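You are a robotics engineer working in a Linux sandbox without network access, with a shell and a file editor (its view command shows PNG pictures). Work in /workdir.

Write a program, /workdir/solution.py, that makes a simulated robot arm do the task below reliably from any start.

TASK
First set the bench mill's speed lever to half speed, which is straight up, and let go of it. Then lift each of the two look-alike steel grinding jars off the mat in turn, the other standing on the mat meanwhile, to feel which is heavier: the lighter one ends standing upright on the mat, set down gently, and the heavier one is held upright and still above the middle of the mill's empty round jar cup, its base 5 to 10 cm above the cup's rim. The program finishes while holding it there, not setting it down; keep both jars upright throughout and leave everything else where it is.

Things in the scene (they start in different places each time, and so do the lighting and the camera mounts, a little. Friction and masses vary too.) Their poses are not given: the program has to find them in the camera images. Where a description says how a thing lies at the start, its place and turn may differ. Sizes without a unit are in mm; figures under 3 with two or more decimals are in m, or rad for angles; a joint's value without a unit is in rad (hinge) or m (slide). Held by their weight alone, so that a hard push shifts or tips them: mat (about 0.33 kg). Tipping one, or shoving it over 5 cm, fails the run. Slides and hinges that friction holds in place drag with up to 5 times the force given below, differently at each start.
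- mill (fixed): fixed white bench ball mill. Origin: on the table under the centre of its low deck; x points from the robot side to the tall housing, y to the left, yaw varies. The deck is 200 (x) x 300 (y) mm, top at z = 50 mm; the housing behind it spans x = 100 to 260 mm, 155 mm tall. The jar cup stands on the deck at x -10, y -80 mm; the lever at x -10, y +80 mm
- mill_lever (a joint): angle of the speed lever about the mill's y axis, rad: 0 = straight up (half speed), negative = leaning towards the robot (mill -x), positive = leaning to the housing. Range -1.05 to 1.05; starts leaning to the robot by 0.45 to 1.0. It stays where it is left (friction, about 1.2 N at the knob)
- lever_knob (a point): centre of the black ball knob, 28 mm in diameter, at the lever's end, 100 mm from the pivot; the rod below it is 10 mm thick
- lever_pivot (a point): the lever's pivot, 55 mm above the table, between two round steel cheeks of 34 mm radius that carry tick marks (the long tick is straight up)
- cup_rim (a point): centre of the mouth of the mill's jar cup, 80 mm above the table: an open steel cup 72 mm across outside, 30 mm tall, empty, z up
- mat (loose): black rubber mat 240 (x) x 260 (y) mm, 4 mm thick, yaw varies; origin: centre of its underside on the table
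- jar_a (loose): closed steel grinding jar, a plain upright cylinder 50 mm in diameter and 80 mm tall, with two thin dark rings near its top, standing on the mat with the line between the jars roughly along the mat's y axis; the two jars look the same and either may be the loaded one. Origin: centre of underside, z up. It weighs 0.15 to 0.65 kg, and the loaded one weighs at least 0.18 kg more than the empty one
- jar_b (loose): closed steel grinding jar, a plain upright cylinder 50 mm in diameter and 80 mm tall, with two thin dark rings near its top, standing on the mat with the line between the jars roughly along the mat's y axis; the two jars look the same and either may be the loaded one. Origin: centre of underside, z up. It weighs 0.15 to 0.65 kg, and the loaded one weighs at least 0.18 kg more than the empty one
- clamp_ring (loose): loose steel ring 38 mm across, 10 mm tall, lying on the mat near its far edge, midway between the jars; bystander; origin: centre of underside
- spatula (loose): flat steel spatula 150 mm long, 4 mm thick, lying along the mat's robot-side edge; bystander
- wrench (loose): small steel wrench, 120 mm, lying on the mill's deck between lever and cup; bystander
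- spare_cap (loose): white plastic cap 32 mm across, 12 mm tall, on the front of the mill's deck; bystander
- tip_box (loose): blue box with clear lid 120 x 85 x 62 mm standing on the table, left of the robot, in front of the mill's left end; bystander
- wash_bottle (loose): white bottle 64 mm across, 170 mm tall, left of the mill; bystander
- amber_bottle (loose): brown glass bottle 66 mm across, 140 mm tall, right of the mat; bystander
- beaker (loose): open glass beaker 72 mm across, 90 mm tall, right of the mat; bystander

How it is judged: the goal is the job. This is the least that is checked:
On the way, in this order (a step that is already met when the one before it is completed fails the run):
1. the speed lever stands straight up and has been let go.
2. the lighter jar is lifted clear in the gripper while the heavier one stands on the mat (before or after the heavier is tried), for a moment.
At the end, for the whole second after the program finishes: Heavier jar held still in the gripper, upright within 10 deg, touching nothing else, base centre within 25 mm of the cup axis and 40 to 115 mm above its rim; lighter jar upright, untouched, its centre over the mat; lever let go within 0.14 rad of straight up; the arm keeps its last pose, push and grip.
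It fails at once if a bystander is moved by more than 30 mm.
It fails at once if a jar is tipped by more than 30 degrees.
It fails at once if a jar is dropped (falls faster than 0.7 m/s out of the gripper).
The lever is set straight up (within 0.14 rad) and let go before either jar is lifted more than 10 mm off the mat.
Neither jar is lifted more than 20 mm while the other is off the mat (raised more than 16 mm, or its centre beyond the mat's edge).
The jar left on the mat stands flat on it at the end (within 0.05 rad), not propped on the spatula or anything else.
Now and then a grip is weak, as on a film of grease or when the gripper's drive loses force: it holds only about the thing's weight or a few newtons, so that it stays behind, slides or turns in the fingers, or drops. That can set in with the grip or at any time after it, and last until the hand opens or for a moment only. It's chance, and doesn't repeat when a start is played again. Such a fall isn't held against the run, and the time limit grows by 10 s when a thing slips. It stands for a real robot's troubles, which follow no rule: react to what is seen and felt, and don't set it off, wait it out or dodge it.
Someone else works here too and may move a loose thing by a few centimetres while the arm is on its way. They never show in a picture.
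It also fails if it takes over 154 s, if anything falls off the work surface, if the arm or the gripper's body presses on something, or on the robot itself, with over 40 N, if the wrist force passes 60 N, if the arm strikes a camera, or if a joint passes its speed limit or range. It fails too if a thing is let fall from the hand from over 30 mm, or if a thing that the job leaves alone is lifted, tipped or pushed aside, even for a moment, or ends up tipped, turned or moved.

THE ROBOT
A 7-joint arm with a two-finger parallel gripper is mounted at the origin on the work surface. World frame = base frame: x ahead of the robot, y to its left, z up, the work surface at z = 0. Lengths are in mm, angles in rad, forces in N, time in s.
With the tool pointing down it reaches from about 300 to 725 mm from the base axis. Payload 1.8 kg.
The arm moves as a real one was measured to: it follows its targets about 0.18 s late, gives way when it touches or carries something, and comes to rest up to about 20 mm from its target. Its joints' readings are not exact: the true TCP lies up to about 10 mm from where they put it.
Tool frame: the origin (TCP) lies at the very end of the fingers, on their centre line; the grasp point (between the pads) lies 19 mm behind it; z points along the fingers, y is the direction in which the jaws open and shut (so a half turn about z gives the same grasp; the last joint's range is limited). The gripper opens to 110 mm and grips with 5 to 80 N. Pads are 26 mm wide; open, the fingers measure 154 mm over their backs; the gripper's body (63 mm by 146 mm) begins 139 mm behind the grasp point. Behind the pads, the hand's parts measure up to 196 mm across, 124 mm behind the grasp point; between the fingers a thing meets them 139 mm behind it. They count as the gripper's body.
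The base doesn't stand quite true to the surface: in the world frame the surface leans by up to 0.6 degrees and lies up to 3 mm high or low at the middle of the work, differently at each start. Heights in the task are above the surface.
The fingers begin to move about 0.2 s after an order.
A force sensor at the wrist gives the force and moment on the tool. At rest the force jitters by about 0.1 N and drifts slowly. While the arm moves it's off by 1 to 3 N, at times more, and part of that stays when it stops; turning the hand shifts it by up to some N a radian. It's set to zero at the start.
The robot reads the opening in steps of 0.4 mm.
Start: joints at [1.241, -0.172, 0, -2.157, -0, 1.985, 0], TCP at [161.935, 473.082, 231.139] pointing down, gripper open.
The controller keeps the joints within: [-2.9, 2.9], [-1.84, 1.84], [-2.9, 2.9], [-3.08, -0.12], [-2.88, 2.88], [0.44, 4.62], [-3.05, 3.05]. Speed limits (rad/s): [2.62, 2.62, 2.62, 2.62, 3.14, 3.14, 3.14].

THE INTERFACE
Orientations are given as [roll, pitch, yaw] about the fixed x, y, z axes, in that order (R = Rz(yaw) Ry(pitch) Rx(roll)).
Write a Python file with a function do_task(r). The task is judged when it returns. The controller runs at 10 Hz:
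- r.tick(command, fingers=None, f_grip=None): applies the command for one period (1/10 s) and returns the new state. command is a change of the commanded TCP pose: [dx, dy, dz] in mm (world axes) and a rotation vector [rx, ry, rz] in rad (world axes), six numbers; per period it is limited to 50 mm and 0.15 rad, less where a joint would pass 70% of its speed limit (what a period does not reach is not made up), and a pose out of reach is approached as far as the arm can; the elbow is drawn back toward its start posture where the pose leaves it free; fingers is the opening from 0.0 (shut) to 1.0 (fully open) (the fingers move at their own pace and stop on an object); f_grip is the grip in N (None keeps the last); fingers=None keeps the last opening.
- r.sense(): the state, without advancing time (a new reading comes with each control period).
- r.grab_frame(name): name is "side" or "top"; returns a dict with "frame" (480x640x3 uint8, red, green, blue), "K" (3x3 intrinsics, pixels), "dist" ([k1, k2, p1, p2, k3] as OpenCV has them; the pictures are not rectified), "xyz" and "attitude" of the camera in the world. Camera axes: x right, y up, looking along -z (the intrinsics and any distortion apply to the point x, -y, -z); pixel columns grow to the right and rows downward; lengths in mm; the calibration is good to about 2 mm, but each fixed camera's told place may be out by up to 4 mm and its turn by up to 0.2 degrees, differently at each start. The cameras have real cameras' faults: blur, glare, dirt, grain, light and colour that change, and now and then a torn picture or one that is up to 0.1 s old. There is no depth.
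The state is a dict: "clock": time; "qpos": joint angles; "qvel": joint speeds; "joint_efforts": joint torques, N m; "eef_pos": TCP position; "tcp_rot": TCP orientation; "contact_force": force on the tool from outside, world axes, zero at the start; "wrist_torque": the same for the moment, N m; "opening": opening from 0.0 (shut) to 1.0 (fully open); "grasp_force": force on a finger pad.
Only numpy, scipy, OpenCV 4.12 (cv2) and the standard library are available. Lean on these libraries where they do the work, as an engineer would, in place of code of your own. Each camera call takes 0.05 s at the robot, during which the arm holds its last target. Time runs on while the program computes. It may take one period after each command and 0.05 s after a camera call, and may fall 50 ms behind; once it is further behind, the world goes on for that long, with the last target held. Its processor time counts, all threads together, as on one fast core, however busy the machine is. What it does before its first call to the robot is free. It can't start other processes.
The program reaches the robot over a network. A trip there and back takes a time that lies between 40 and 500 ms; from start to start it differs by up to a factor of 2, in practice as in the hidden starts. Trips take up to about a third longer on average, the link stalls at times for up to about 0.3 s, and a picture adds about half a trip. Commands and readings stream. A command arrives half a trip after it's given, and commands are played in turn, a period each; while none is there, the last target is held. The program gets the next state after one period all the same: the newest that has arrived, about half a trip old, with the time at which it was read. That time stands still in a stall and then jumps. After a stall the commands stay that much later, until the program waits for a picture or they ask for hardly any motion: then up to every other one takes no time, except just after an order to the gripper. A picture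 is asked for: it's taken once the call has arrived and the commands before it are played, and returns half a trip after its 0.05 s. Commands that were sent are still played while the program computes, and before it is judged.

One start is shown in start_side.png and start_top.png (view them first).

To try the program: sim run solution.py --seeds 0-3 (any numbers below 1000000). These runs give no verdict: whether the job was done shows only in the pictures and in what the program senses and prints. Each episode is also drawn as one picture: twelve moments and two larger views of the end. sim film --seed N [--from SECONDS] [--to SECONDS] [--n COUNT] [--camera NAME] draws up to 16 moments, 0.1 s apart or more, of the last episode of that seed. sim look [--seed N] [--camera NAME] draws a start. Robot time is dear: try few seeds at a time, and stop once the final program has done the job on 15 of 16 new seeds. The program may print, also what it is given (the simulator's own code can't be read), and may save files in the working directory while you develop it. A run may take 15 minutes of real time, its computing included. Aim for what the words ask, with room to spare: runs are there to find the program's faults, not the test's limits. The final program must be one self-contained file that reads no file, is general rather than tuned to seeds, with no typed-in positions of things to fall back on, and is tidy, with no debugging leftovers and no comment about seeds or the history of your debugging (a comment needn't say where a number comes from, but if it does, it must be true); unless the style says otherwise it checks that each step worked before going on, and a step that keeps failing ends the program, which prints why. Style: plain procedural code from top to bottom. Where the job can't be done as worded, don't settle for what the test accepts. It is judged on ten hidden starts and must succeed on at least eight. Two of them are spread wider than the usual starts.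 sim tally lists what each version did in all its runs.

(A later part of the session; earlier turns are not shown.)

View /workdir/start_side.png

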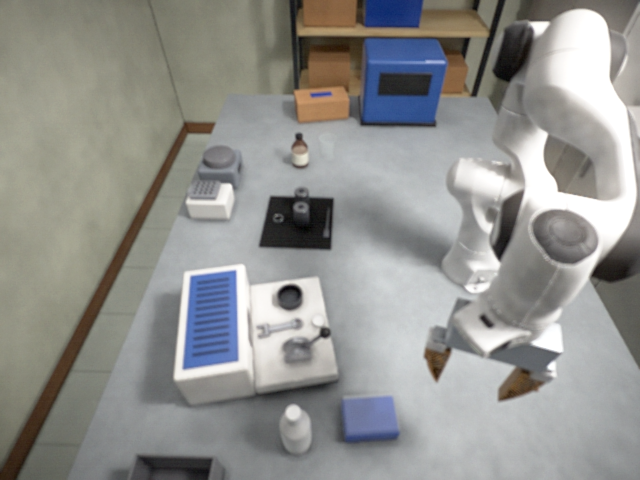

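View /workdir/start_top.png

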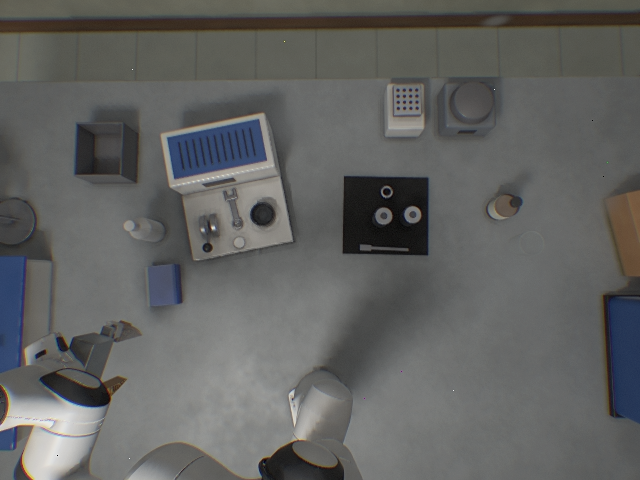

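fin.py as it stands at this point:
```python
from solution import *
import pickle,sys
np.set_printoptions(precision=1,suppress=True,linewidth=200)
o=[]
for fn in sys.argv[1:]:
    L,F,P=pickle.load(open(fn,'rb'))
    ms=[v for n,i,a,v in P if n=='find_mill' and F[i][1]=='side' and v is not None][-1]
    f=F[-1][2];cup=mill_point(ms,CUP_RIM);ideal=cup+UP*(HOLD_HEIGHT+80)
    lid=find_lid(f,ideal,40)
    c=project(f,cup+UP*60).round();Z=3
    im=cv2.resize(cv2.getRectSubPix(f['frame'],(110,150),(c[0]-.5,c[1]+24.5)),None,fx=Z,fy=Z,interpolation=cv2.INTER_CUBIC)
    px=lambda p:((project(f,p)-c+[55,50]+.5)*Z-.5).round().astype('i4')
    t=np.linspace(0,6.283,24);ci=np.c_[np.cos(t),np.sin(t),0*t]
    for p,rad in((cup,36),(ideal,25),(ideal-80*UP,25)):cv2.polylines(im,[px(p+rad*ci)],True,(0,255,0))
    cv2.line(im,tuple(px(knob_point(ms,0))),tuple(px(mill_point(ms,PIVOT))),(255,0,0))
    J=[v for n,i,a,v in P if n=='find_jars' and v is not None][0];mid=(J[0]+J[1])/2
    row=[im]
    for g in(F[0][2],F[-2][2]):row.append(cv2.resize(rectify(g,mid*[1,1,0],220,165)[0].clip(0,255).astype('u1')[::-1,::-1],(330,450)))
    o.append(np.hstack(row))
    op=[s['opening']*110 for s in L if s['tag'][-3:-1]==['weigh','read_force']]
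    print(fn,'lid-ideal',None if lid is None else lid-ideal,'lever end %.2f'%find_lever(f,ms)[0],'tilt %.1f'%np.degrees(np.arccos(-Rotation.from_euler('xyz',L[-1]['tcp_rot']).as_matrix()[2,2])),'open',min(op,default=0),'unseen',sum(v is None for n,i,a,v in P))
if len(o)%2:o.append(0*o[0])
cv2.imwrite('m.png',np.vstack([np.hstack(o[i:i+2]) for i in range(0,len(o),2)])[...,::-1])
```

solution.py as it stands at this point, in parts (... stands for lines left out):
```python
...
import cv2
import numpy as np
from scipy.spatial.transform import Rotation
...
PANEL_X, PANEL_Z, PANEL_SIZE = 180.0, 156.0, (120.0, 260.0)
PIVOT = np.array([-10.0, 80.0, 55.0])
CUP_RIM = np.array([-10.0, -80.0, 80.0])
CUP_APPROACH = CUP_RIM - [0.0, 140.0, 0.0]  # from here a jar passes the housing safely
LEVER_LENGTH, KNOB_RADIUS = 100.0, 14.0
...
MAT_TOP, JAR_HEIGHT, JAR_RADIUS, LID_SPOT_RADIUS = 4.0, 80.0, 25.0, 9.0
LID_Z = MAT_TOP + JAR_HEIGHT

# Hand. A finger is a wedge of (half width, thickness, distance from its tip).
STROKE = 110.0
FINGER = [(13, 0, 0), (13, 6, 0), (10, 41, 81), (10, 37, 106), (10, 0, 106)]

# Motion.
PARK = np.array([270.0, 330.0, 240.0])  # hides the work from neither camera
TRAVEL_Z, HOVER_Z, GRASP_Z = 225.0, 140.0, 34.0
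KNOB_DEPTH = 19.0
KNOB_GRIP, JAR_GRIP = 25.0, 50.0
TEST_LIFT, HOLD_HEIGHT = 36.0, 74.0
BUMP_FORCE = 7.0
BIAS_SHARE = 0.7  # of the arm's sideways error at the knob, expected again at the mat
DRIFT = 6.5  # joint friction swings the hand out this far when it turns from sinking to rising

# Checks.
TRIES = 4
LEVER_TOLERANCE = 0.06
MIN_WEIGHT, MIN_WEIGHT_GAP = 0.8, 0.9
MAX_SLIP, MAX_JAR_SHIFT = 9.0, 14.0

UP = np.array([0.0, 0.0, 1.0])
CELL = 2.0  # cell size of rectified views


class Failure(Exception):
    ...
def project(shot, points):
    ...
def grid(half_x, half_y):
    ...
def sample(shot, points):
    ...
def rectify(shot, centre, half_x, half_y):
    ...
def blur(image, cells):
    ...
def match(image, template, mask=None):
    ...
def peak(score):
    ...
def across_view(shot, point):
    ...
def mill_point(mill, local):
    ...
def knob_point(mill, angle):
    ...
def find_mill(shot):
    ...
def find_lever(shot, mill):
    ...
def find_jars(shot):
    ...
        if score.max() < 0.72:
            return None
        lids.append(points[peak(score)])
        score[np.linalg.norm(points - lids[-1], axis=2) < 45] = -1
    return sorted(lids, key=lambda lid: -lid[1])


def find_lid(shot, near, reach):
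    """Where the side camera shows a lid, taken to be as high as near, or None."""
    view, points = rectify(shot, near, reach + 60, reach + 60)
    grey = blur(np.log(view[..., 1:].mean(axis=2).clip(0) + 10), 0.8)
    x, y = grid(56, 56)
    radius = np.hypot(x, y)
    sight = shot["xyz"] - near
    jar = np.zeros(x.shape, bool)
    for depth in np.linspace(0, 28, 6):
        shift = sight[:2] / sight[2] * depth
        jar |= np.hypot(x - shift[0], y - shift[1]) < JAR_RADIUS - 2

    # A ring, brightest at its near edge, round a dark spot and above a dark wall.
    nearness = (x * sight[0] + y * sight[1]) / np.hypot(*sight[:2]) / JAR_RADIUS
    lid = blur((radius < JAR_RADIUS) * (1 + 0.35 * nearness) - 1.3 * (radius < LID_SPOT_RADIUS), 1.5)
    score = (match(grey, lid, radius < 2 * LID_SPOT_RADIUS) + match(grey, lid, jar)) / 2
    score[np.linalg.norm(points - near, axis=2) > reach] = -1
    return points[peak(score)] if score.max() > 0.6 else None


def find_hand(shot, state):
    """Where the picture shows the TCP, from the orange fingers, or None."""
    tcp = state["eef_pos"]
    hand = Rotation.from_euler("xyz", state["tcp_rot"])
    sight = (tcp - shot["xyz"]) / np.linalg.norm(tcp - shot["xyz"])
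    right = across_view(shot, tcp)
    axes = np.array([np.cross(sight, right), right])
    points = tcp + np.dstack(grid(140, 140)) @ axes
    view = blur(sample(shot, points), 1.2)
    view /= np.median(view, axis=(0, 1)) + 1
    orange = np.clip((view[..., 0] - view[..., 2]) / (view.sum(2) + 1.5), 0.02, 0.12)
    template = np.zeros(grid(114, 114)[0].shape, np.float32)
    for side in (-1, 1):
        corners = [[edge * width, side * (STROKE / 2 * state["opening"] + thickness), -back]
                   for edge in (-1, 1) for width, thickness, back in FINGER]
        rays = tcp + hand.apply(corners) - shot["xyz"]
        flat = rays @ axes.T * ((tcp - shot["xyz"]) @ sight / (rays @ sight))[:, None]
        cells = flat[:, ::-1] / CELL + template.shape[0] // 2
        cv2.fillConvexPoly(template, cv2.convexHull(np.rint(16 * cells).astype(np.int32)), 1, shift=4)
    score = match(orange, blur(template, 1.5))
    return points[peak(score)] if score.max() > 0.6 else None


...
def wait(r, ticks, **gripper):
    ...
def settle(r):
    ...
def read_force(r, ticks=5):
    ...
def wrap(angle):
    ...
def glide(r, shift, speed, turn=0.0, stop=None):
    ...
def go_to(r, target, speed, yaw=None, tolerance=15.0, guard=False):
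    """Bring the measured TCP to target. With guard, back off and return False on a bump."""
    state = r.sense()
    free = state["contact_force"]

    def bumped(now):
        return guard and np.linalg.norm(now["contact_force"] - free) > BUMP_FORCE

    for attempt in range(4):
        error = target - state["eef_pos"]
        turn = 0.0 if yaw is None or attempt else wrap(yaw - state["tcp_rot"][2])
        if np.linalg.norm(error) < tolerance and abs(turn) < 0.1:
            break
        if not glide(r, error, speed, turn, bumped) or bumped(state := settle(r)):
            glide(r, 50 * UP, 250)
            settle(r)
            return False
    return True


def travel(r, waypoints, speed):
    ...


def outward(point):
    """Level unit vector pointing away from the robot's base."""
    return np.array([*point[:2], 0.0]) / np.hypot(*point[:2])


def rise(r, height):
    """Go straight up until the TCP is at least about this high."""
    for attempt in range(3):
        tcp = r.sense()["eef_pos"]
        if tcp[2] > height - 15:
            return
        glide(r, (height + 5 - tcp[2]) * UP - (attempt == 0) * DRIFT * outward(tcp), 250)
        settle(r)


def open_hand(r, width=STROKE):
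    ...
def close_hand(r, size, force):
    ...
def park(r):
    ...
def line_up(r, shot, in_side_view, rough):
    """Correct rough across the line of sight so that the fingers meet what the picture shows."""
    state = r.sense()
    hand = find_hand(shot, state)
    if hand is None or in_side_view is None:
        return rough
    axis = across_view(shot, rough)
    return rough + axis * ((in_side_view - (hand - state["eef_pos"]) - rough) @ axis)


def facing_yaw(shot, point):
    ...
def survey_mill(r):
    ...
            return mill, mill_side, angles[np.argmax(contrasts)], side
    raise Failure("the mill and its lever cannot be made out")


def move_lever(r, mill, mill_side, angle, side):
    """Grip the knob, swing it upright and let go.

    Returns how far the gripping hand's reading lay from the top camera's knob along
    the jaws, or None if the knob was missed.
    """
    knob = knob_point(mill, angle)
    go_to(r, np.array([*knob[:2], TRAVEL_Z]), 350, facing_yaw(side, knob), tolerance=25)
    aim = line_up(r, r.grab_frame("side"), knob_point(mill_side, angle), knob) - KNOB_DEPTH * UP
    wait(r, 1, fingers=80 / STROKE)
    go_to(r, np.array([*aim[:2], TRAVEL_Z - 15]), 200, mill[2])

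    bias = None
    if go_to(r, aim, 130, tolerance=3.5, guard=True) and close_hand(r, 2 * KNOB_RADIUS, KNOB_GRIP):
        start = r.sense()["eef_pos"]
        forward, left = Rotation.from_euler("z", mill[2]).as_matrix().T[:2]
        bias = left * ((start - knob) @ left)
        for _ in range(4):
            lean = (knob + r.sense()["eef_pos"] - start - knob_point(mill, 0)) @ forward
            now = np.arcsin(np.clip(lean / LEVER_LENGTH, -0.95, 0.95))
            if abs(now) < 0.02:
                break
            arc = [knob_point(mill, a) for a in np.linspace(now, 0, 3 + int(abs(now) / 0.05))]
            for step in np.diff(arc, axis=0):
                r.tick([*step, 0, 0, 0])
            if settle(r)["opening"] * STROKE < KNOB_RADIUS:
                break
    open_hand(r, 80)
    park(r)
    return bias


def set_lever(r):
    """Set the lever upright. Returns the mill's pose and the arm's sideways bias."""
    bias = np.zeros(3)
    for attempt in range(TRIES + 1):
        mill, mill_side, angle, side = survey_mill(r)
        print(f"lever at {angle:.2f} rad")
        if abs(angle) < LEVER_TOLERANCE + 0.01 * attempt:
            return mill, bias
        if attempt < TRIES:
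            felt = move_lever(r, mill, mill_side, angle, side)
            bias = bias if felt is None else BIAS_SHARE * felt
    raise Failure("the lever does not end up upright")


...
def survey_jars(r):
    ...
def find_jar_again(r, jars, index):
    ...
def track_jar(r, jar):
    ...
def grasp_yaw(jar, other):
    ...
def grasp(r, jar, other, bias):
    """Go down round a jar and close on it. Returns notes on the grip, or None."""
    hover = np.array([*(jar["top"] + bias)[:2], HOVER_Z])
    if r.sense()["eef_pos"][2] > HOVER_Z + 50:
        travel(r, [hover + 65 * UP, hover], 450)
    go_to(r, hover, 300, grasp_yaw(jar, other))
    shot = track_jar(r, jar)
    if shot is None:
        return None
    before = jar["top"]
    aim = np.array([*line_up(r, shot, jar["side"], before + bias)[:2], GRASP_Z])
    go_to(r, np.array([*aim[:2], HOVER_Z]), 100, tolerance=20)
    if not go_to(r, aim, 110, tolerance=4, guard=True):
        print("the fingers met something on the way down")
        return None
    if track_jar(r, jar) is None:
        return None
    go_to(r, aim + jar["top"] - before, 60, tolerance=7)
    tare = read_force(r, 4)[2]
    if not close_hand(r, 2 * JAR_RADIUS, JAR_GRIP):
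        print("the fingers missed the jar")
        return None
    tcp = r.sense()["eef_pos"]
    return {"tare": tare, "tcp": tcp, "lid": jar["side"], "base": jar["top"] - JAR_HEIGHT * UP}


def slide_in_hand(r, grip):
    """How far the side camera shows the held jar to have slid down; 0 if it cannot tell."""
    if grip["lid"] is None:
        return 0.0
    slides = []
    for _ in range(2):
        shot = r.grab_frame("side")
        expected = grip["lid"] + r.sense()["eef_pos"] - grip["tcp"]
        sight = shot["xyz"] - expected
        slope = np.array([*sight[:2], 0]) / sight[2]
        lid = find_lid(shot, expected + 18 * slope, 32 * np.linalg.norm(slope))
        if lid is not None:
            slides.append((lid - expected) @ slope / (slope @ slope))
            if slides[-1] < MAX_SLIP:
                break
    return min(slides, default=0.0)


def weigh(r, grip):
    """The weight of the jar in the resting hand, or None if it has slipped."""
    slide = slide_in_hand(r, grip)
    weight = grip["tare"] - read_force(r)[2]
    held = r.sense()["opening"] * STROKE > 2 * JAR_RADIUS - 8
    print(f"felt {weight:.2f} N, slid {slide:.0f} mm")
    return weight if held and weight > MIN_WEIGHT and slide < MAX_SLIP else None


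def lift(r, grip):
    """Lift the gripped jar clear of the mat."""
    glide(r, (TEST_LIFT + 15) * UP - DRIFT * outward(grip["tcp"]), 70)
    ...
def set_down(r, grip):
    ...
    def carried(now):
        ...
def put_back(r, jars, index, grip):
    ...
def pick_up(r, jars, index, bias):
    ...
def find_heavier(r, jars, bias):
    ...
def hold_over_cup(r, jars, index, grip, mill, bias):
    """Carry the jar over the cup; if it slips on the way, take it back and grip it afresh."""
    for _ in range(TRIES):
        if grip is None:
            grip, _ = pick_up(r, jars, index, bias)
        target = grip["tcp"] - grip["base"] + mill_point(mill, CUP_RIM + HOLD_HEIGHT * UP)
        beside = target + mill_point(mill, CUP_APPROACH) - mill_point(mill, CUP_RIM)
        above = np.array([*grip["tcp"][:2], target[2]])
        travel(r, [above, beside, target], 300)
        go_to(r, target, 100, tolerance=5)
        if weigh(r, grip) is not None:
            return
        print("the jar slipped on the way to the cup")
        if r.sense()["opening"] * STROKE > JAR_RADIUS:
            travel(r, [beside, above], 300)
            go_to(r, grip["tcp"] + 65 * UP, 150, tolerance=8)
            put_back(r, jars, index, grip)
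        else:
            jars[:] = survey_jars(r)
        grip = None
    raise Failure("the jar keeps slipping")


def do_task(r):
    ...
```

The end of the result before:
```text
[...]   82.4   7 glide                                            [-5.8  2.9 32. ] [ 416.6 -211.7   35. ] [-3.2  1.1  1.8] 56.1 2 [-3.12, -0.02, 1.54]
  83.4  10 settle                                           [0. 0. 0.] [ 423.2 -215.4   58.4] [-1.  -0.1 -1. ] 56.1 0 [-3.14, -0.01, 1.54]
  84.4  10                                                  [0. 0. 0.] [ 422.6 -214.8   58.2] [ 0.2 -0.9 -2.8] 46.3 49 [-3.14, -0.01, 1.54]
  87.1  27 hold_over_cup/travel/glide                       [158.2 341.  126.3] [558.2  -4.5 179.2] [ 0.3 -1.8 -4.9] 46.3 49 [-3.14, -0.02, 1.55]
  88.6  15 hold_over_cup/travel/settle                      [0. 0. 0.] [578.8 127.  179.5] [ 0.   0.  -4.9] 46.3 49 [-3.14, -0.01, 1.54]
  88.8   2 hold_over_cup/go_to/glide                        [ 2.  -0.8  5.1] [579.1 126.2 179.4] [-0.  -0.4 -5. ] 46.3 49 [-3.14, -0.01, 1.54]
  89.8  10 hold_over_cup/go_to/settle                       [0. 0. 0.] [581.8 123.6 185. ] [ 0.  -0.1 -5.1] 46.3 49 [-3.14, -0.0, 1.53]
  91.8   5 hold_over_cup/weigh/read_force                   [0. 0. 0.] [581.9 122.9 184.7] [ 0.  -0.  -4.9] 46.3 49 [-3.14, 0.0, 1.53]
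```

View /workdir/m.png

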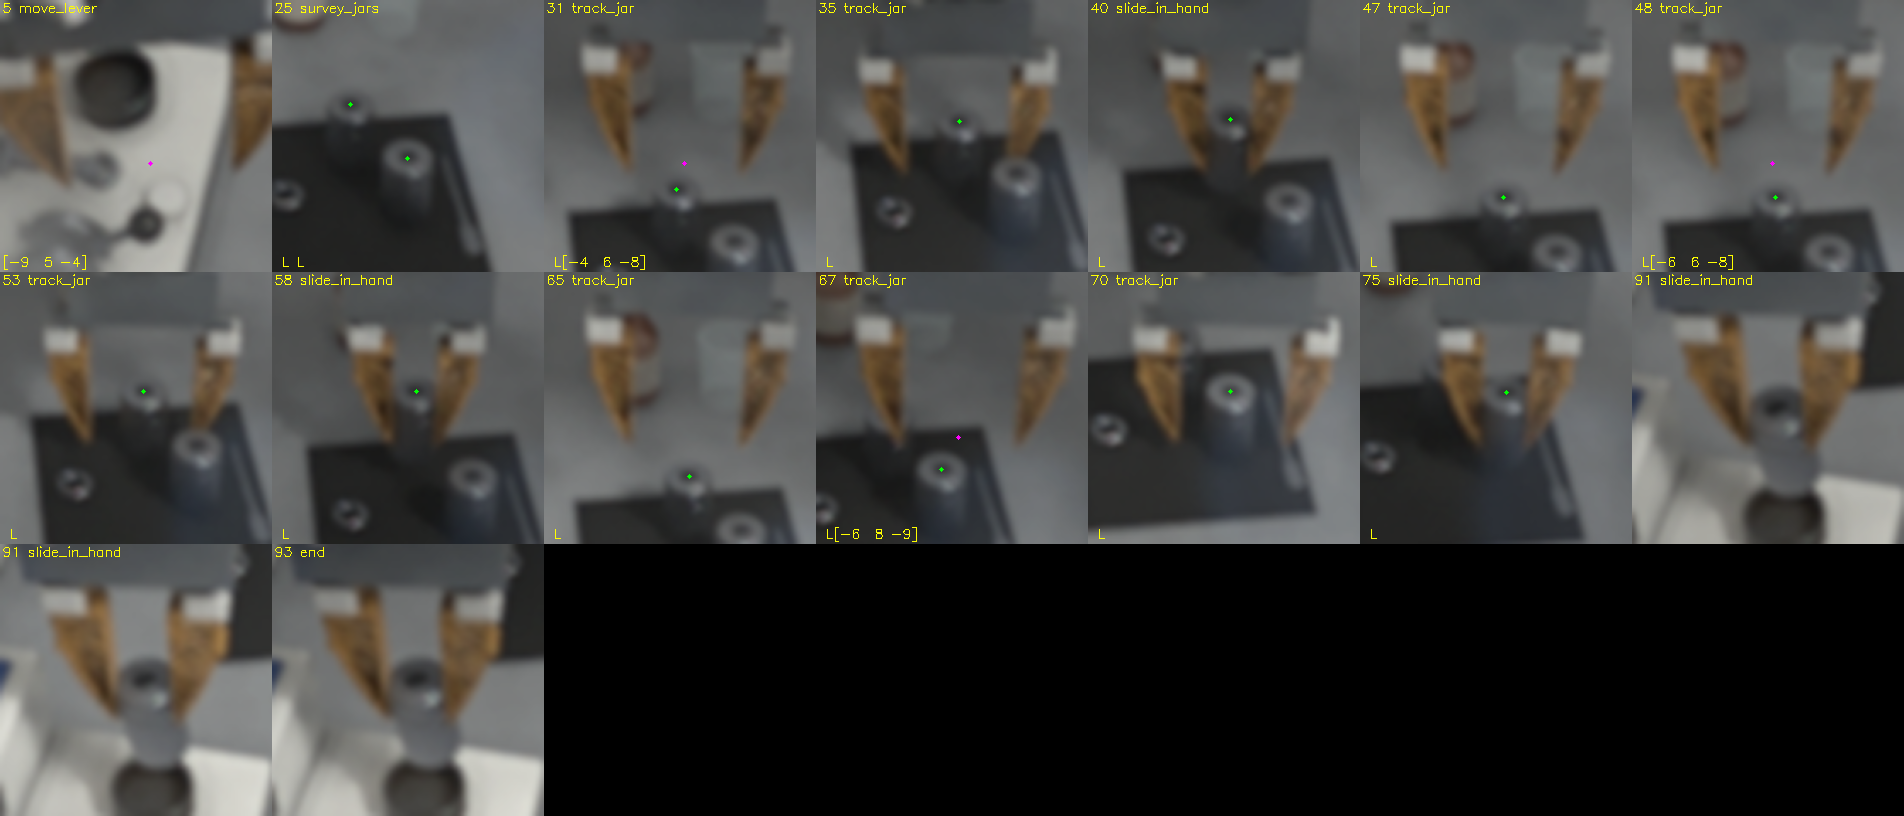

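```bash
cd /workdir; sim film --seed 10 --from 39 --to 45 --n 12 --camera side; cat > t5.py <<'E'
from solution import *
import pickle,glob
np.set_printoptions(precision=1,suppress=True,linewidth=200)
for fn in sorted(glob.glob('old/r_17992161*')+glob.glob('old/r_17992162*')+glob.glob('d/r_*')+glob.glob('old/r_179921583*')+glob.glob('old/r_179921584*')):
    L,F,P=pickle.load(open(fn,'rb'))
    mt=[v for n,i,a,v in P if n=='find_mill'];a0=np.mean([v[0] for n,i,a,v in P if n=='find_lever'][:2])
    k=knob_point(mt[0],a0);g=[s for s in L if 'move_lever' in s['tag'] and 'close_hand' in s['tag']][-1]
    left=np.array([-np.sin(mt[0][2]),np.cos(mt[0][2]),0])
    i=[i for i,x in enumerate(F) if 'move_lever' in x[0]][0];h=find_hand(F[i][2],F[i][3])-F[i][3]['eef_pos'];sg=F[i][2]['xyz']-k
    J=[v for n,i,a,v in P if n=='find_jars'][0]
    print(fn,'bias %.1f'%((g['eef_pos']-k)@left),'side-top mill',(mt[1]-mt[0])[:2],'hand_y_equiv %.1f'%(h[1]-h[2]*sg[1]/sg[2]))
    for i,(t,n,f,s) in enumerate(F):
        if 'grasp' in t and s['eef_pos'][2]<50:
            j=min(J,key=lambda j:np.linalg.norm(j-s['eef_pos']));lid=find_lid(f,j,25);h=find_hand(f,s)
            if lid is None or h is None: continue
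            sg=f['xyz']-h;hh=h+sg/sg[2]*(s['eef_pos'][2]-h[2])
            nx=[x for x in L if x['clock']>s['clock'] and 'lift' in x['tag']]
            print('   tcp-top',(s['eef_pos']-j)[:2],'side-top',(lid-j)[:2],'hand-lid(side)',(hh-lid)[:2],'open %.1f'%(nx[0]['opening']*110), 'Tz %.3f'%nx[0]['wrist_torque'][2],nx[0]['contact_force'])
E
python3 t5.py
```

```text
picture: /workdir/pics/part_0_10.png
d/r_1799216406981.pkl bias 0.8 side-top mill [1.3 3.9] hand_y_equiv 3.9
   tcp-top [ 0.3 -1.5] side-top [2. 2.] hand-lid(side) [-5.8 11. ] open 47.3 Tz 0.018 [-0.4  0.4  2.6]
   tcp-top [1.2 2.7] side-top [0. 2.] hand-lid(side) [-4.1 16.7] open 47.3 Tz 0.012 [0.1 0.3 1.8]
   tcp-top [-0.9  2.6] side-top [-6.  4.] hand-lid(side) [-0. 12.] open 47.3 Tz 0.002 [-0.6 -0.   0.4]
d/r_1799216496945.pkl bias 0.3 side-top mill [-3.1  9.9] hand_y_equiv 7.9
   tcp-top [6.5 2.5] side-top [0. 6.] hand-lid(side) [ 0.  17.3] open 47.0 Tz -0.010 [-1.4  0.3  4.7]
   tcp-top [ 3.3 -4.4] side-top [-4.  2.] hand-lid(side) [ 0.9 14.5] open 45.9 Tz -0.002 [-2.2  0.9  3.6]
   tcp-top [ 3.6 -0.6] side-top [0. 4.] hand-lid(side) [-1.5 15.8] open 46.3 Tz -0.011 [ 1.2 -0.3 -1. ]
old/r_1799215835788.pkl bias 1.7 side-top mill [-0.8  5.5] hand_y_equiv 6.4
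   tcp-top [1.4 2.7] side-top [0. 8.] hand-lid(side) [-2.6 11.6] open 47.3 Tz -0.007 [-0.9  0.5  3.2]
   tcp-top [-0.1  1.6] side-top [0. 6.] hand-lid(side) [-3.4 11.6] open 47.3 Tz 0.013 [-0.7  0.3  3.3]
   tcp-top [-2.4  3. ] side-top [0. 8.] hand-lid(side) [-6.3 11.9] open 47.3 Tz 0.007 [-0.4  0.9  2.3]
old/r_1799215838372.pkl bias 2.2 side-top mill [-0.2  4.6] hand_y_equiv 3.6
   tcp-top [2.4 1.7] side-top [-2.  4.] hand-lid(side) [0.7 4.1] open 47.7 Tz -0.011 [-0.4  0.5  2.4]
   tcp-top [2.8 1.3] side-top [-2.  4.] hand-lid(side) [-1.4 11.9] open 46.3 Tz -0.000 [-0.4  0.5  0.5]
   tcp-top [-5.7  1.2] side-top [-10.   8.] hand-lid(side) [ 0.6 -0.4] open 46.3 Tz 0.029 [-0.2  0.6  0.9]
   tcp-top [-5.7  1.2] side-top [-10.   8.] hand-lid(side) [ 0.6 -0.5] open 46.3 Tz 0.029 [-0.2  0.6  0.9]
   tcp-top [-5.4  5.6] side-top [-10.   8.] hand-lid(side) [1. 7.] open 46.3 Tz 0.029 [-0.2  0.6  0.9]
old/r_1799215846349.pkl bias 2.6 side-top mill [-0.2  5.9] hand_y_equiv 4.8
   tcp-top [3.3 2.5] side-top [2. 6.] hand-lid(side) [-3.2 17.5] open 47.0 Tz -0.007 [-0.4  0.6  2.5]
   tcp-top [4.  2.2] side-top [2. 6.] hand-lid(side) [-5.3 15.7] open 47.3 Tz -0.017 [-0.6  0.1  0.8]
   tcp-top [4.3 1.5] side-top [0. 6.] hand-lid(side) [-0.5 19.5] open 47.3 Tz 0.005 [-2.9  1.2  3.3]
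old/r_1799216132842.pkl bias 0.8 side-top mill [1.3 3.9] hand_y_equiv 3.9
   tcp-top [ 1.3 -1.9] side-top [0. 2.] hand-lid(side) [-2.3  7.7] open 47.3 Tz 0.027 [-0.2  0.1  0.2]
   tcp-top [1.7 2.2] side-top [0. 2.] hand-lid(side) [-3.7 16.3] open 47.3 Tz -0.004 [-0.1  0.5  1.7]
old/r_1799216138291.pkl bias -0.1 side-top mill [-0.9  3.1] hand_y_equiv 3.8
   tcp-top [3.2 1.5] side-top [-2. -4.] hand-lid(side) [-2.1 22.6] open 47.3 Tz 0.007 [-0.5  0.4  3. ]
   tcp-top [2.1 0.5] side-top [ 0. -2.] hand-lid(side) [-6.8 15.7] open 47.3 Tz -0.021 [ 1.9  0.1 -0.5]
old/r_1799216159199.pkl bias 1.6 side-top mill [2.1 6.6] hand_y_equiv 4.0
   tcp-top [7.1 1. ] side-top [2. 0.] hand-lid(side) [-0.9 15.2] open 47.3 Tz 0.017 [-4.5  1.6  4.7]
   tcp-top [5.5 1.7] side-top [2. 2.] hand-lid(side) [-3.4 15.1] open 47.3 Tz 0.012 [-0.5  0.5  0.4]
   tcp-top [-0.5  5.6] side-top [-2.  2.] hand-lid(side) [-4.8 20.7] open 47.0 Tz 0.010 [-1.1  1.   2.5]
old/r_1799216160228.pkl bias 2.2 side-top mill [-0.9  4.3] hand_y_equiv -6.0
   tcp-top [4.2 1.5] side-top [ 0. -2.] hand-lid(side) [-2.1  6. ] open 47.3 Tz 0.050 [-0.7  0.6  1.2]
   tcp-top [3.6 2.6] side-top [0. 0.] hand-lid(side) [-4.9  7.5] open 47.3 Tz 0.008 [0.3 0.1 0.5]
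   tcp-top [0.  5.7] side-top [-4.  0.] hand-lid(side) [-4.2  8. ] open 47.3 Tz 0.014 [-0.1  0.4  0.6]
old/r_1799216204431.pkl bias 0.3 side-top mill [-3.1  9.9] hand_y_equiv 7.9
   tcp-top [5.4 0.4] side-top [0. 6.] hand-lid(side) [-1.  15.2] open 47.3 Tz -0.019 [-0.9 -0.   2.5]
   tcp-top [3.6 0.3] side-top [0. 4.] hand-lid(side) [-1.6 13.8] open 47.3 Tz -0.006 [0.1 0.2 1.3]
old/r_1799216217650.pkl bias -0.7 side-top mill [-7.  14.1] hand_y_equiv 10.3
   tcp-top [-3.5  1.2] side-top [-2. 10.] hand-lid(side) [-2.8 19.4] open 47.0 Tz 0.014 [-0.6  0.8  1.1]
   tcp-top [-4.8  1.7] side-top [-2. 12.] hand-lid(side) [-5.4 13.3] open 47.3 Tz -0.013 [ 0.1  0.1 -0.2]
   tcp-top [-9.6  5.3] side-top [-6. 14.] hand-lid(side) [-4.7 19.4] open 47.0 Tz 0.011 [-0.5  0.9  0.9]
```

View /workdir/pics/part_0_10.png

```bash
cd /workdir; python3 - <<'E'
import pickle,numpy as np
np.set_printoptions(precision=2,suppress=True,linewidth=200)
L,F,P=pickle.load(open('d/r_1799216496945.pkl','rb'))
for s in L:
    if 38.8<s['clock']<43.7:print('%.2f'%s['clock'],s['eef_pos'],s['contact_force'],s['wrist_torque'],'%.1f %.1f'%(s['opening']*110,s['grasp_force']))
E
```

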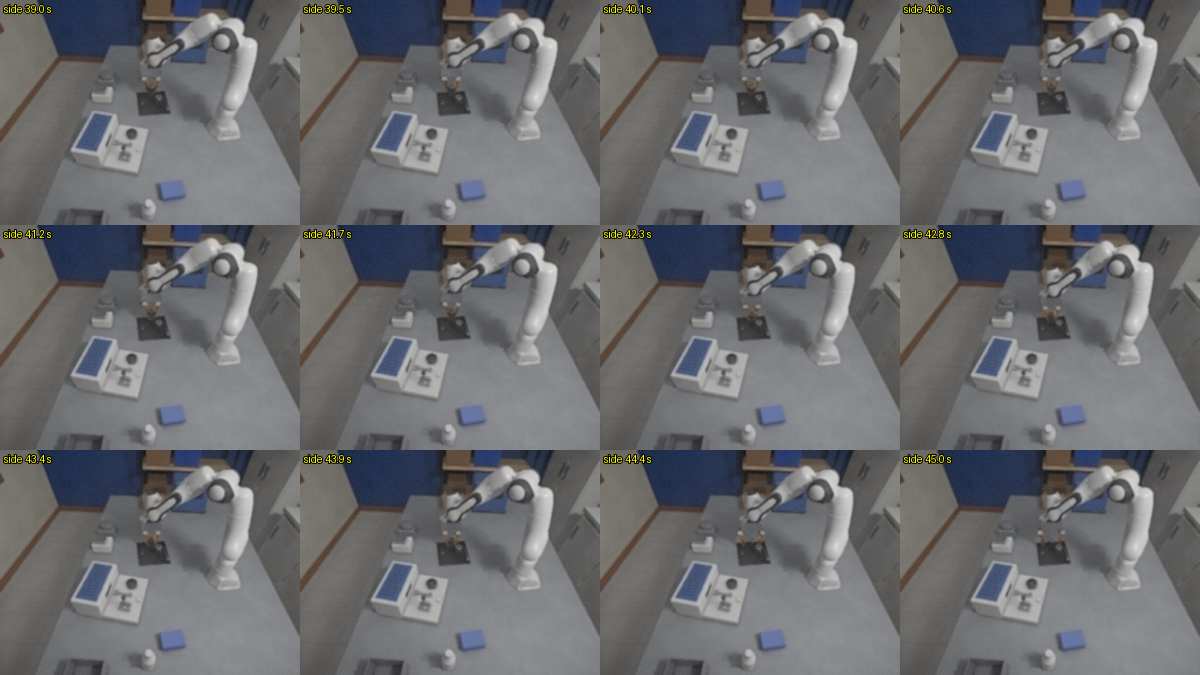

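```text
38.88 [ 481.27 -286.78   71.41] [-0.37 -0.21 -1.7 ] [-0.08  0.02 -0.01] 47.0 49.9
38.99 [ 481.04 -286.62   74.5 ] [-0.23  0.09 -1.91] [-0.09  0.02 -0.01] 47.0 49.9
39.08 [ 481.01 -286.6    75.22] [-0.19 -0.19 -1.79] [-0.11  0.01 -0.01] 47.0 49.9
39.19 [ 480.91 -286.55   75.2 ] [-0.17 -0.29 -2.33] [-0.11  0.01 -0.02] 47.0 49.9
39.28 [ 480.86 -286.53   75.19] [-0.22 -0.41 -2.31] [-0.11 -0.   -0.02] 47.0 49.9
40.12 [ 480.84 -286.51   75.17] [-0.02 -0.06 -2.21] [-0.1   0.01 -0.01] 47.0 49.9
40.22 [ 480.84 -286.51   75.17] [-0.22 -0.25 -2.35] [-0.12  0.01 -0.01] 47.0 49.9
40.33 [ 480.84 -286.51   75.17] [-0.04 -0.17 -2.23] [-0.1 -0.  -0. ] 47.0 49.9
40.42 [ 480.84 -286.51   75.17] [-0.11 -0.32 -2.12] [-0.09  0.02 -0.01] 47.0 49.9
40.52 [ 480.26 -286.54   75.1 ] [ 0.33 -1.04 -2.15] [-0.27 -0.03 -0.02] 39.6 47.4
40.62 [ 480.14 -286.73   75.11] [-0.18 -0.22 -1.93] [-0.08  0.02 -0.01] 39.2 47.2
40.72 [ 480.1  -286.79   75.11] [-0.06 -0.12 -2.02] [-0.07  0.03 -0.01] 39.2 47.2
40.82 [ 480.11 -286.77   75.1 ] [-0.28 -0.12 -2.08] [-0.09  0.02 -0.02] 39.2 47.2
40.92 [ 480.15 -286.71   75.1 ] [ 0.03 -0.31 -2.25] [-0.08 -0.01 -0.01] 39.2 47.2
41.01 [ 480.17 -286.67   75.1 ] [-0.03 -0.5  -2.23] [-0.07  0.01 -0.01] 39.2 47.2
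41.12 [ 480.18 -286.65   75.1 ] [-0.01 -0.3  -2.11] [-0.08  0.02 -0.01] 39.2 47.2
41.21 [ 480.18 -286.64   75.1 ] [-0.   -0.23 -2.08] [-0.08  0.   -0.01] 39.2 47.2
41.33 [ 480.18 -286.65   75.1 ] [ 0.   -0.13 -2.14] [-0.09 -0.   -0.01] 39.2 47.2
41.42 [ 480.15 -286.65   75.08] [-0.11 -0.26 -1.93] [-0.1   0.    0.01] 39.2 47.2
41.52 [ 479.64 -286.38   74.64] [ 0.2  -0.3  -2.18] [-0.11 -0.01 -0.01] 39.2 47.2
41.62 [ 478.49 -285.72   73.63] [-0.18 -0.72 -2.37] [-0.1  -0.01 -0.01] 39.2 47.2
41.69 [ 477.49 -285.16   72.6 ] [ 0.19 -0.7  -2.4 ] [-0.09 -0.02 -0.02] 39.2 47.2
41.82 [ 475.59 -284.08   69.73] [-0.03 -0.31 -2.2 ] [-0.11 -0.03  0.  ] 39.2 47.2
41.89 [ 474.5  -283.49   67.47] [-0.21 -0.51 -2.28] [-0.09 -0.02 -0.01] 39.2 47.2
42.02 [ 472.64 -282.5    62.73] [ 0.16 -0.19 -1.83] [-0.1  -0.03 -0.01] 39.2 47.2
42.12 [ 472.31 -282.43   59.24] [-0.01  0.2  -1.9 ] [-0.13 -0.04 -0.01] 39.2 47.2
42.23 [ 472.64 -282.76   54.94] [-0.13 -0.07 -2.  ] [-0.11 -0.07 -0.02] 39.2 47.2
42.33 [ 472.99 -283.07   50.92] [-0.26 -0.4  -2.4 ] [-0.13 -0.08 -0.  ] 39.2 47.2
42.42 [ 473.27 -283.34   47.07] [-0.16  0.06 -2.11] [-0.13 -0.07 -0.  ] 39.2 47.2
42.51 [ 473.47 -283.52   44.09] [-0.37 -0.37 -2.07] [-0.13 -0.09  0.  ] 39.2 47.2
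42.62 [ 473.73 -283.76   40.39] [ 0.01 -0.32 -2.52] [-0.14 -0.06 -0.  ] 39.2 47.2
42.72 [ 473.88 -283.55   38.44] [-1.82  1.93  3.29] [ 0.55  0.6  -0.05] 39.2 47.7
42.83 [ 474.02 -283.18   38.4 ] [-1.89  0.9   2.74] [ 0.35  0.58 -0.05] 39.2 47.4
42.89 [ 474.   -283.22   38.39] [-1.88  1.2   2.79] [ 0.36  0.58 -0.06] 39.2 47.4
43.02 [ 474.01 -283.21   38.4 ] [-2.07  1.19  2.71] [ 0.33  0.6  -0.04] 39.2 47.4
43.12 [ 474.01 -283.21   38.4 ] [-2.03  1.12  2.88] [ 0.33  0.58 -0.05] 39.2 47.4
43.22 [ 474.01 -283.21   38.39] [-1.95  1.29  2.62] [ 0.33  0.59 -0.06] 39.2 47.4
43.33 [ 474.01 -283.21   38.39] [-2.03  1.16  3.12] [ 0.36  0.6  -0.06] 39.2 47.4
43.41 [ 474.01 -283.21   38.4 ] [-1.92  1.12  2.87] [ 0.32  0.6  -0.04] 39.2 47.4
43.50 [ 474.01 -283.21   38.39] [-2.    1.05  2.82] [ 0.32  0.6  -0.05] 39.2 47.4
43.60 [ 474.01 -283.21   38.39] [-2.05  1.17  3.1 ] [ 0.33  0.6  -0.04] 39.2 47.4
```

```bash
cd /workdir; mv d/r_* old/; cat > cal.txt <<'E'

def do_task(r):
    np.set_printoptions(precision=1,suppress=True)
    jars=survey_jars(r);out=[]
    for i in(1,0):
        j=jars[i];hover=np.array([*j['top'][:2],HOVER_Z])
        if i: travel(r,[hover+65*UP,hover],450)
        go_to(r,hover,300,j['yaw']);f=r.grab_frame('side');s=r.sense();h=find_hand(f,s)-s['eef_pos'];sg=f['xyz']-hover
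        aim=line_up(r,f,j['side'],j['top']);tz=np.nan
        if i==0:
            wait(r,1,fingers=0.1);go_to(r,aim+18*UP,100,tolerance=6);f0=r.sense()['contact_force'][2]
            for k in range(40):
                if r.tick([0,0,-1.2,0,0,0])['contact_force'][2]>f0+2:break
            tz=settle(r)['eef_pos'][2]-84;glide(r,40*UP,200)
        wait(r,1,fingers=80/110);go_to(r,aim+35*UP,200,0.);go_to(r,aim-50*UP,110,tolerance=4,guard=True)
        close_hand(r,50,20);s=r.sense();open_hand(r,80);rise(r,HOVER_Z);wait(r,1,fingers=1.)
        out.append((i,s['eef_pos'],j,h[1]-h[2]*sg[1]/sg[2],h[0],tz,s['opening']*110))
    J=survey_jars(r)
    for i,t,j,hy,hx,tz,op in out:
        print(i,t,'reading-top y %.1f'%(t-J[i]['top'])[1],'side-top',(j['side']-j['top'])[:2],'hand x %.1f yeq %.1f'%(hx,hy),'z reading-true %.1f'%tz,'open %.1f'%op)
E
cat solution.py cal.txt > cal.py; sim run cal.py --seeds 1,4,6,8,9,10 | grep -v -e peaks -e drawn -e printed
```

```text
seed 1: ran (49.56 s)
    1 [ 526.  -279.9   33.2] reading-top y -11.9 side-top [ 6. -8.] hand x -4.2 yeq 9.6 z reading-true nan open 48.4
    0 [ 591.1 -130.8   35.6] reading-top y -10.8 side-top [ 6. -4.] hand x -4.7 yeq 11.4 z reading-true 3.0 open 47.7
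seed 4: ran (49.33 s)
    1 [ 532.2 -262.    33.3] reading-top y -8.0 side-top [ 0. -4.] hand x -4.1 yeq 2.9 z reading-true nan open 48.0
    0 [ 515.2 -136.6   35.8] reading-top y -6.6 side-top [ 0. -4.] hand x -6.4 yeq 14.3 z reading-true 6.7 open 48.4
seed 6: ran (51.18 s)
    1 [ 579.1 -248.2   31.4] reading-top y -6.2 side-top [0. 0.] hand x -4.5 yeq 9.0 z reading-true nan open 48.0
    0 [597.9 -99.5  33.8] reading-top y -3.5 side-top [2. 2.] hand x -4.9 yeq 10.9 z reading-true 5.5 open 48.0
seed 8: ran (50.18 s)
    1 [ 561.5 -342.6   32.2] reading-top y -2.6 side-top [ 0. -2.] hand x -3.8 yeq -7.0 z reading-true nan open 48.4
    0 [ 557.6 -222.8   35.2] reading-top y -2.8 side-top [0. 0.] hand x -5.8 yeq -3.7 z reading-true 3.8 open 48.0
seed 9: ran (44.63 s)
    1 [ 503.6 -357.7   35.4] reading-top y -9.7 side-top [-2. 12.] hand x 1.7 yeq 20.6 z reading-true nan open 48.4
    0 [ 481.6 -243.2   34.6] reading-top y -7.2 side-top [-2. 10.] hand x -0.2 yeq 22.5 z reading-true 3.7 open 48.4
seed 10: ran (49.35 s)
    1 [ 476.8 -291.8   32.6] reading-top y -7.8 side-top [0. 6.] hand x -4.1 yeq 16.2 z reading-true nan open 48.0
    0 [ 416.9 -212.5   34.7] reading-top y -6.5 side-top [0. 6.] hand x -5.7 yeq 15.8 z reading-true 4.5 open 48.4
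6 run
```

```bash
cd /workdir; cat > t6.py <<'E'
from solution import *
import pickle,glob,itertools
np.set_printoptions(precision=2,suppress=True,linewidth=220)
D=[]
for fn in sorted(glob.glob('old/r_*')):
    L,F,P=pickle.load(open(fn,'rb'))
    for n,i,a,v in P:
        t=F[i][0]
        if n=='find_lid' and ('slide_in_hand' in t or 'lid_drop' in t):
            f=F[i][2];sg=f['xyz']-a[0];sl=np.r_[sg[:2],0]/sg[2]
            e=a[0]-(18 if 'slide_in_hand' in t else 12)*sl
            D.append((fn[-9:-4],'cup' if 'hold_over_cup' in t else 'mat',f,e,sl))
for fn,w,f,e,sl in D:
    view,points=rectify(f,e+18*sl,110,110);grey=blur(np.log(view[...,1:].mean(2).clip(0)+10),.8)
    x,y=grid(56,56);radius=np.hypot(x,y);near=(x*sl[0]+y*sl[1])/np.linalg.norm(sl)/25
    sld=(points-e)@sl/(sl@sl);lat=(points-e)@across_view(f,e);ok=(sld>-16)&(sld<50)&(abs(lat)<12)
    lid=blur((radius<25)*(1+.35*near)-1.3*(radius<9),1.5);o=''
    for r1 in(18,22):
        s=match(grey,lid,radius<r1);s[~ok]=-1;p=peak(s);s2=s[abs(sld-sld[p])>10].max();o+='  | %.2f %.2f slide %4.0f lat %3.0f'%(s.max(),s2,sld[p],lat[p])
    print(fn,w,o)
E
python3 t6.py
```

```text
35788 mat   | 0.95 0.42 slide    0 lat   2  | 0.88 0.31 slide    0 lat  -0
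35788 mat   | 0.96 0.27 slide    0 lat  -2  | 0.91 0.23 slide    0 lat  -2
35788 mat   | 0.94 0.31 slide    0 lat  -0  | 0.87 0.22 slide    0 lat  -0
35788 cup   | 0.95 0.43 slide   -5 lat  -1  | 0.91 0.42 slide   -5 lat  -1
38372 mat   | 0.88 0.17 slide    6 lat   3  | 0.74 0.15 slide    7 lat   3
38372 mat   | 0.82 0.14 slide   -0 lat   2  | 0.70 0.06 slide    1 lat  -0
38372 mat   | 0.90 0.25 slide   -1 lat   1  | 0.79 0.23 slide    1 lat   1
38372 cup   | 0.91 0.19 slide    0 lat  -2  | 0.80 0.29 slide    0 lat  -2
46349 mat   | 0.92 0.52 slide    0 lat   1  | 0.81 0.46 slide    1 lat  -1
46349 mat   | 0.95 0.43 slide   -1 lat  -2  | 0.90 0.36 slide   -1 lat  -2
46349 mat   | 0.89 0.42 slide    0 lat   1  | 0.78 0.40 slide    0 lat   1
46349 cup   | 0.92 0.38 slide   -8 lat  -5  | 0.87 0.54 slide  -10 lat  -6
46349 cup   | 0.92 0.40 slide   -9 lat  -3  | 0.87 0.43 slide   -8 lat  -5
32842 mat   | 0.93 0.19 slide   -0 lat   1  | 0.85 0.18 slide   -0 lat  -1
32842 mat   | 0.91 0.28 slide   -2 lat   0  | 0.84 0.27 slide   -2 lat   0
32842 cup   | 0.93 0.30 slide   -0 lat  -1  | 0.86 0.29 slide   -0 lat  -1
38291 mat   | 0.85 0.27 slide    1 lat   2  | 0.72 0.13 slide    1 lat   0
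38291 mat   | 0.89 0.01 slide   -1 lat  -1  | 0.86 0.05 slide   -1 lat  -1
38291 cup   | 0.92 0.16 slide   -1 lat  -0  | 0.88 0.21 slide   -1 lat  -0
59199 mat   | 0.94 0.05 slide    1 lat   1  | 0.82 0.08 slide    1 lat  -1
59199 mat   | 0.96 0.12 slide    1 lat  -1  | 0.95 0.27 slide   -1 lat  -2
59199 cup   | 0.94 0.02 slide    1 lat   1  | 0.83 0.02 slide    1 lat  -1
59199 cup   | 0.95 0.32 slide   -4 lat   1  | 0.93 0.31 slide   -4 lat   1
60228 mat   | 0.81 -0.09 slide    4 lat  -2  | 0.57 -0.00 slide    2 lat  -2
60228 mat   | 0.84 0.07 slide    3 lat  -4  | 0.68 0.11 slide    1 lat  -2
60228 cup   | 0.85 0.05 slide    2 lat  -2  | 0.63 0.08 slide    1 lat  -2
60228 cup   | 0.87 0.09 slide    1 lat  -2  | 0.72 0.15 slide    1 lat  -2
04431 mat   | 0.92 0.39 slide    0 lat  -0  | 0.83 0.34 slide    0 lat  -0
04431 mat   | 0.89 0.20 slide   -2 lat  -1  | 0.79 0.20 slide   -1 lat   1
04431 cup   | 0.89 0.39 slide   -4 lat  -4  | 0.83 0.41 slide   -4 lat  -4
17650 mat   | 0.95 0.52 slide   -0 lat   1  | 0.86 0.49 slide   -0 lat   1
17650 mat   | 0.96 0.53 slide   -0 lat  -3  | 0.90 0.44 slide   -0 lat  -3
17650 cup   | 0.96 0.39 slide   -0 lat  -1  | 0.87 0.34 slide   -0 lat  -1
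17650 cup   | 0.89 0.46 slide   -7 lat  -9  | 0.84 0.48 slide   -7 lat  -9
06981 mat   | 0.92 0.12 slide    0 lat  -3  | 0.82 0.16 slide    0 lat  -3
06981 mat   | 0.90 0.51 slide   22 lat   0  | 0.83 0.52 slide   22 lat   0
06981 mat   | 0.89 0.53 slide   22 lat   0  | 0.82 0.51 slide   22 lat  -2
06981 mat   | 0.92 0.33 slide   -2 lat   2  | 0.87 0.25 slide   -2 lat   0
06981 cup   | 0.93 0.25 slide   -1 lat   1  | 0.86 0.23 slide   -1 lat   1
96945 mat   | 0.88 0.39 slide   -2 lat  -0  | 0.78 0.36 slide   -2 lat  -0
96945 mat   | 0.90 0.24 slide    0 lat  -0  | 0.81 0.24 slide    0 lat  -0
96945 mat   | 0.88 0.19 slide   -2 lat  -1  | 0.79 0.10 slide    0 lat  -1
96945 cup   | 0.89 0.24 slide   23 lat  -1  | 0.80 0.27 slide   23 lat  -1
96945 cup   | 0.89 0.38 slide   21 lat  -2  | 0.81 0.26 slide   23 lat  -1
```

```bash
cd /workdir; python3 - <<'E'
s=open('solution.py').read()
def sub(a,b,new):
    global s
    i=s.index(a);j=s.index(b,i) if b else len(s);s=s[:i]+new+s[j:]
def rep(a,b):
    global s
    assert s.count(a)==1,a
    s=s.replace(a,b)
sub('def find_lid','def find_hand','''def sight_slope(shot, point):
    """How far a thing seems to move on a level plane for each mm that it sinks."""
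    sight = shot["xyz"] - point
    return np.array([*sight[:2], 0.0]) / sight[2]


def score_lids(shot, near, reach):
    """Side view on the level of near: cell positions, match of a lid, match of lid and wall."""
    view, points = rectify(shot, near, reach + 60, reach + 60)
    grey = blur(np.log(view[..., 1:].mean(axis=2).clip(0) + 10), 0.8)
    x, y = grid(56, 56)
    radius = np.hypot(x, y)
    slope = sight_slope(shot, near)
    jar = np.zeros(x.shape, bool)
    for depth in np.linspace(0, 28, 6):
        jar |= np.hypot(x - depth * slope[0], y - depth * slope[1]) < JAR_RADIUS - 2

    # A ring, brightest at its near edge, round a dark spot and above a dark wall.
    nearness = (x * slope[0] + y * slope[1]) / np.linalg.norm(slope) / JAR_RADIUS
    ring = (radius < JAR_RADIUS) * (1 + 0.35 * nearness)
    lid = blur(ring - 1.3 * (radius < LID_SPOT_RADIUS), 1.5)
    return points, match(grey, lid, radius < 2 * LID_SPOT_RADIUS), match(grey, lid, jar)


def find_lid(shot, near, reach):
    """Where the side camera shows the lid of a jar standing on the mat, or None."""
    points, lid_score, jar_score = score_lids(shot, near, reach)
    score = (lid_score + jar_score) / 2
    score[np.linalg.norm(points - near, axis=2) > reach] = -1
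    return points[peak(score)] if score.max() > 0.6 else None


def find_slide(shot, expected):
    """How far below expected the side camera shows a held jar's lid, or None."""
    points, score, _ = score_lids(shot, expected, 80)
    slope = sight_slope(shot, expected)
    slide = (points - expected) @ slope / (slope @ slope)
    aside = (points - expected) @ across_view(shot, expected)
    score[(slide < -20) | (slide > 50) | (np.abs(aside) > 14)] = -1
    return slide[peak(score)] if score.max() > 0.65 else None


''')
sub('def slide_in_hand','def lift','''def slide_in_hand(r, grip):
    """How far the held jar is seen to have slid down in the fingers, or None if unseen."""
    slides = []
    for _ in range(0 if grip["lid"] is None else 2):
        shot = r.grab_frame("side")
        slide = find_slide(shot, grip["lid"] + r.sense()["eef_pos"] - grip["tcp"])
        if slide is not None:
            slides.append(slide)
            if slide < MAX_SLIDE:
                break
    return min(slides, default=None)


def weigh(r, grip):
    """The weight of the jar in the resting hand, or None if it has slipped."""
    slide = slide_in_hand(r, grip)
    weight = grip["tare"] - read_force(r)[2]
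    narrowing = grip["width"] - r.sense()["opening"] * STROKE
    print(f"felt {weight:.2f} N,", "lid not seen" if slide is None else f"slid {slide:.0f} mm")
    if weight < MIN_WEIGHT or narrowing > 3 or (slide is not None and slide > MAX_SLIDE):
        return None
    return weight


''')
rep("MAX_SLIP, MAX","MAX_SLIDE, MAX")
rep('''    tcp = r.sense()["eef_pos"]
    return {"tare": tare, "tcp": tcp, "lid": jar["side"], "base": jar["top"] - JAR_HEIGHT * UP}
''','''    state = r.sense()
    return {"tare": tare, "tcp": state["eef_pos"], "width": state["opening"] * STROKE,
            "lid": jar["side"], "base": jar["top"] - JAR_HEIGHT * UP}
''')
sub("BIAS_SHARE =","\n# Checks",'''DRIFT = 6.5  # joint friction swings the hand out this far when it turns from sinking to rising
SHORT_REACH = 7.0  # the true TCP lies about this much nearer the base than it reads
''')
rep('''def rise(r, height):''','''def reading_at(point):
    """What the TCP reads when it is truly at point."""
    return point + SHORT_REACH * outward(point)


def rise(r, height):''')
rep('''    aim = line_up(r, r.grab_frame("side"), knob_point(mill_side, angle), knob) - KNOB_DEPTH * UP
''','''    aim = line_up(r, r.grab_frame("side"), knob_point(mill_side, angle), reading_at(knob))
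    aim = aim - KNOB_DEPTH * UP
''')
rep("((start - knob) @ left)","((start - reading_at(knob)) @ left)")
rep('''    Returns how far the gripping hand's reading lay from the top camera's knob along
    the jaws, or None if the knob was missed.''','''    The fixed lever centres the hand on itself, which shows the sideways bias between
    the arm and the top camera. Returns that bias, or None if the knob was missed.''')
rep("BIAS_SHARE * felt","felt")
rep('''(jar["top"] + bias)[:2]''','''(reading_at(jar["top"]) + bias)[:2]''')
rep('''before + bias)''','''reading_at(before) + bias)''')
rep('''        target = grip["tcp"] - grip["base"] + mill_point(mill, CUP_RIM + HOLD_HEIGHT * UP)
''','''        goal = mill_point(mill, CUP_RIM + HOLD_HEIGHT * UP)
        target = grip["tcp"] + reading_at(goal) - reading_at(grip["base"])
''')
rep("225.0, 140.0, 34.0","225.0, 140.0, 36.0")
rep("36.0, 74.0","36.0, 75.0")
open('solution.py','w').write(s)
E
sed -i "s/'find_lid','find_lever'/'find_lid','find_slide','find_lever'/" wrap.txt
sed -i "s/lid=find_lid(f,ideal,40)/pts,sc,_=score_lids(f,ideal,40);sc[np.linalg.norm(pts-ideal,axis=2)>30]=-1;lid=pts[peak(sc)]/" fin.py
sed -n 10,50p solution.py; cat solution.py inj2.txt wrap.txt > inj2.py; sim run inj2.py --seeds 10; python3 fin.py d/r_*; sim tally | tail -2
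```

```text

cv2.setNumThreads(1)

# Mill, in its own frame. The panel is the blue plate on top of the housing.
PANEL_X, PANEL_Z, PANEL_SIZE = 180.0, 156.0, (120.0, 260.0)
PIVOT = np.array([-10.0, 80.0, 55.0])
CUP_RIM = np.array([-10.0, -80.0, 80.0])
CUP_APPROACH = CUP_RIM - [0.0, 140.0, 0.0]  # from here a jar passes the housing safely
LEVER_LENGTH, KNOB_RADIUS = 100.0, 14.0

# Jars.
MAT_TOP, JAR_HEIGHT, JAR_RADIUS, LID_SPOT_RADIUS = 4.0, 80.0, 25.0, 9.0
LID_Z = MAT_TOP + JAR_HEIGHT

# Hand. A finger is a wedge of (half width, thickness, distance from its tip).
STROKE = 110.0
FINGER = [(13, 0, 0), (13, 6, 0), (10, 41, 81), (10, 37, 106), (10, 0, 106)]

# Motion.
PARK = np.array([270.0, 330.0, 240.0])  # hides the work from neither camera
TRAVEL_Z, HOVER_Z, GRASP_Z = 225.0, 140.0, 36.0
KNOB_DEPTH = 19.0
KNOB_GRIP, JAR_GRIP = 25.0, 50.0
TEST_LIFT, HOLD_HEIGHT = 36.0, 75.0
BUMP_FORCE = 7.0
DRIFT = 6.5  # joint friction swings the hand out this far when it turns from sinking to rising
SHORT_REACH = 7.0  # the true TCP lies about this much nearer the base than it reads

# Checks.
TRIES = 4
LEVER_TOLERANCE = 0.06
MIN_WEIGHT, MIN_WEIGHT_GAP = 0.8, 0.9
MAX_SLIDE, MAX_JAR_SHIFT = 9.0, 14.0

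UP = np.array([0.0, 0.0, 1.0])
CELL = 2.0  # cell size of rectified views


class Failure(Exception):
    """A step that keeps failing."""

seed 10: ran (108.37 s, 0.05 s of it while the program computed)
  peaks (forces smoothed over 0.04 s; joint_speed as a share of its limit): {'wrist_N': 10.42, 'joint_speed': 0.38}
  printed:
    1.3 lever at -0.71 rad
    23.4 lever at -0.02 rad
    40.5 felt 2.41 N, slid 0 mm
    57.6 felt 5.24 N, slid 0 mm
    67.4 raised in grip [10.64527591 -6.8350899  20.21185347]
    74.7 felt 5.29 N, slid 18 mm
    74.7 the jar slipped on the way to the cup
    100.1 felt 5.16 N, slid -2 mm
    105.4 felt 5.11 N, slid -6 mm
    105.4 holding the heavier jar over the cup
    106.8 d/r_1799216880591.pkl
seed 10 drawn, picture: /workdir/pics/film_23_10.png
1 run
d/r_1799216880591.pkl lid-ideal [ 0. -8.  0.] lever end -0.01 tilt 0.4 open 47.304977375565606 unseen 0
version 8, inj2.py: 1 runs, on seeds 10; peak wrist force 10 N, highest fall 0 mm, largest shift of a thing to be left alone 0 mm
The program as it stands hasn't run.
```

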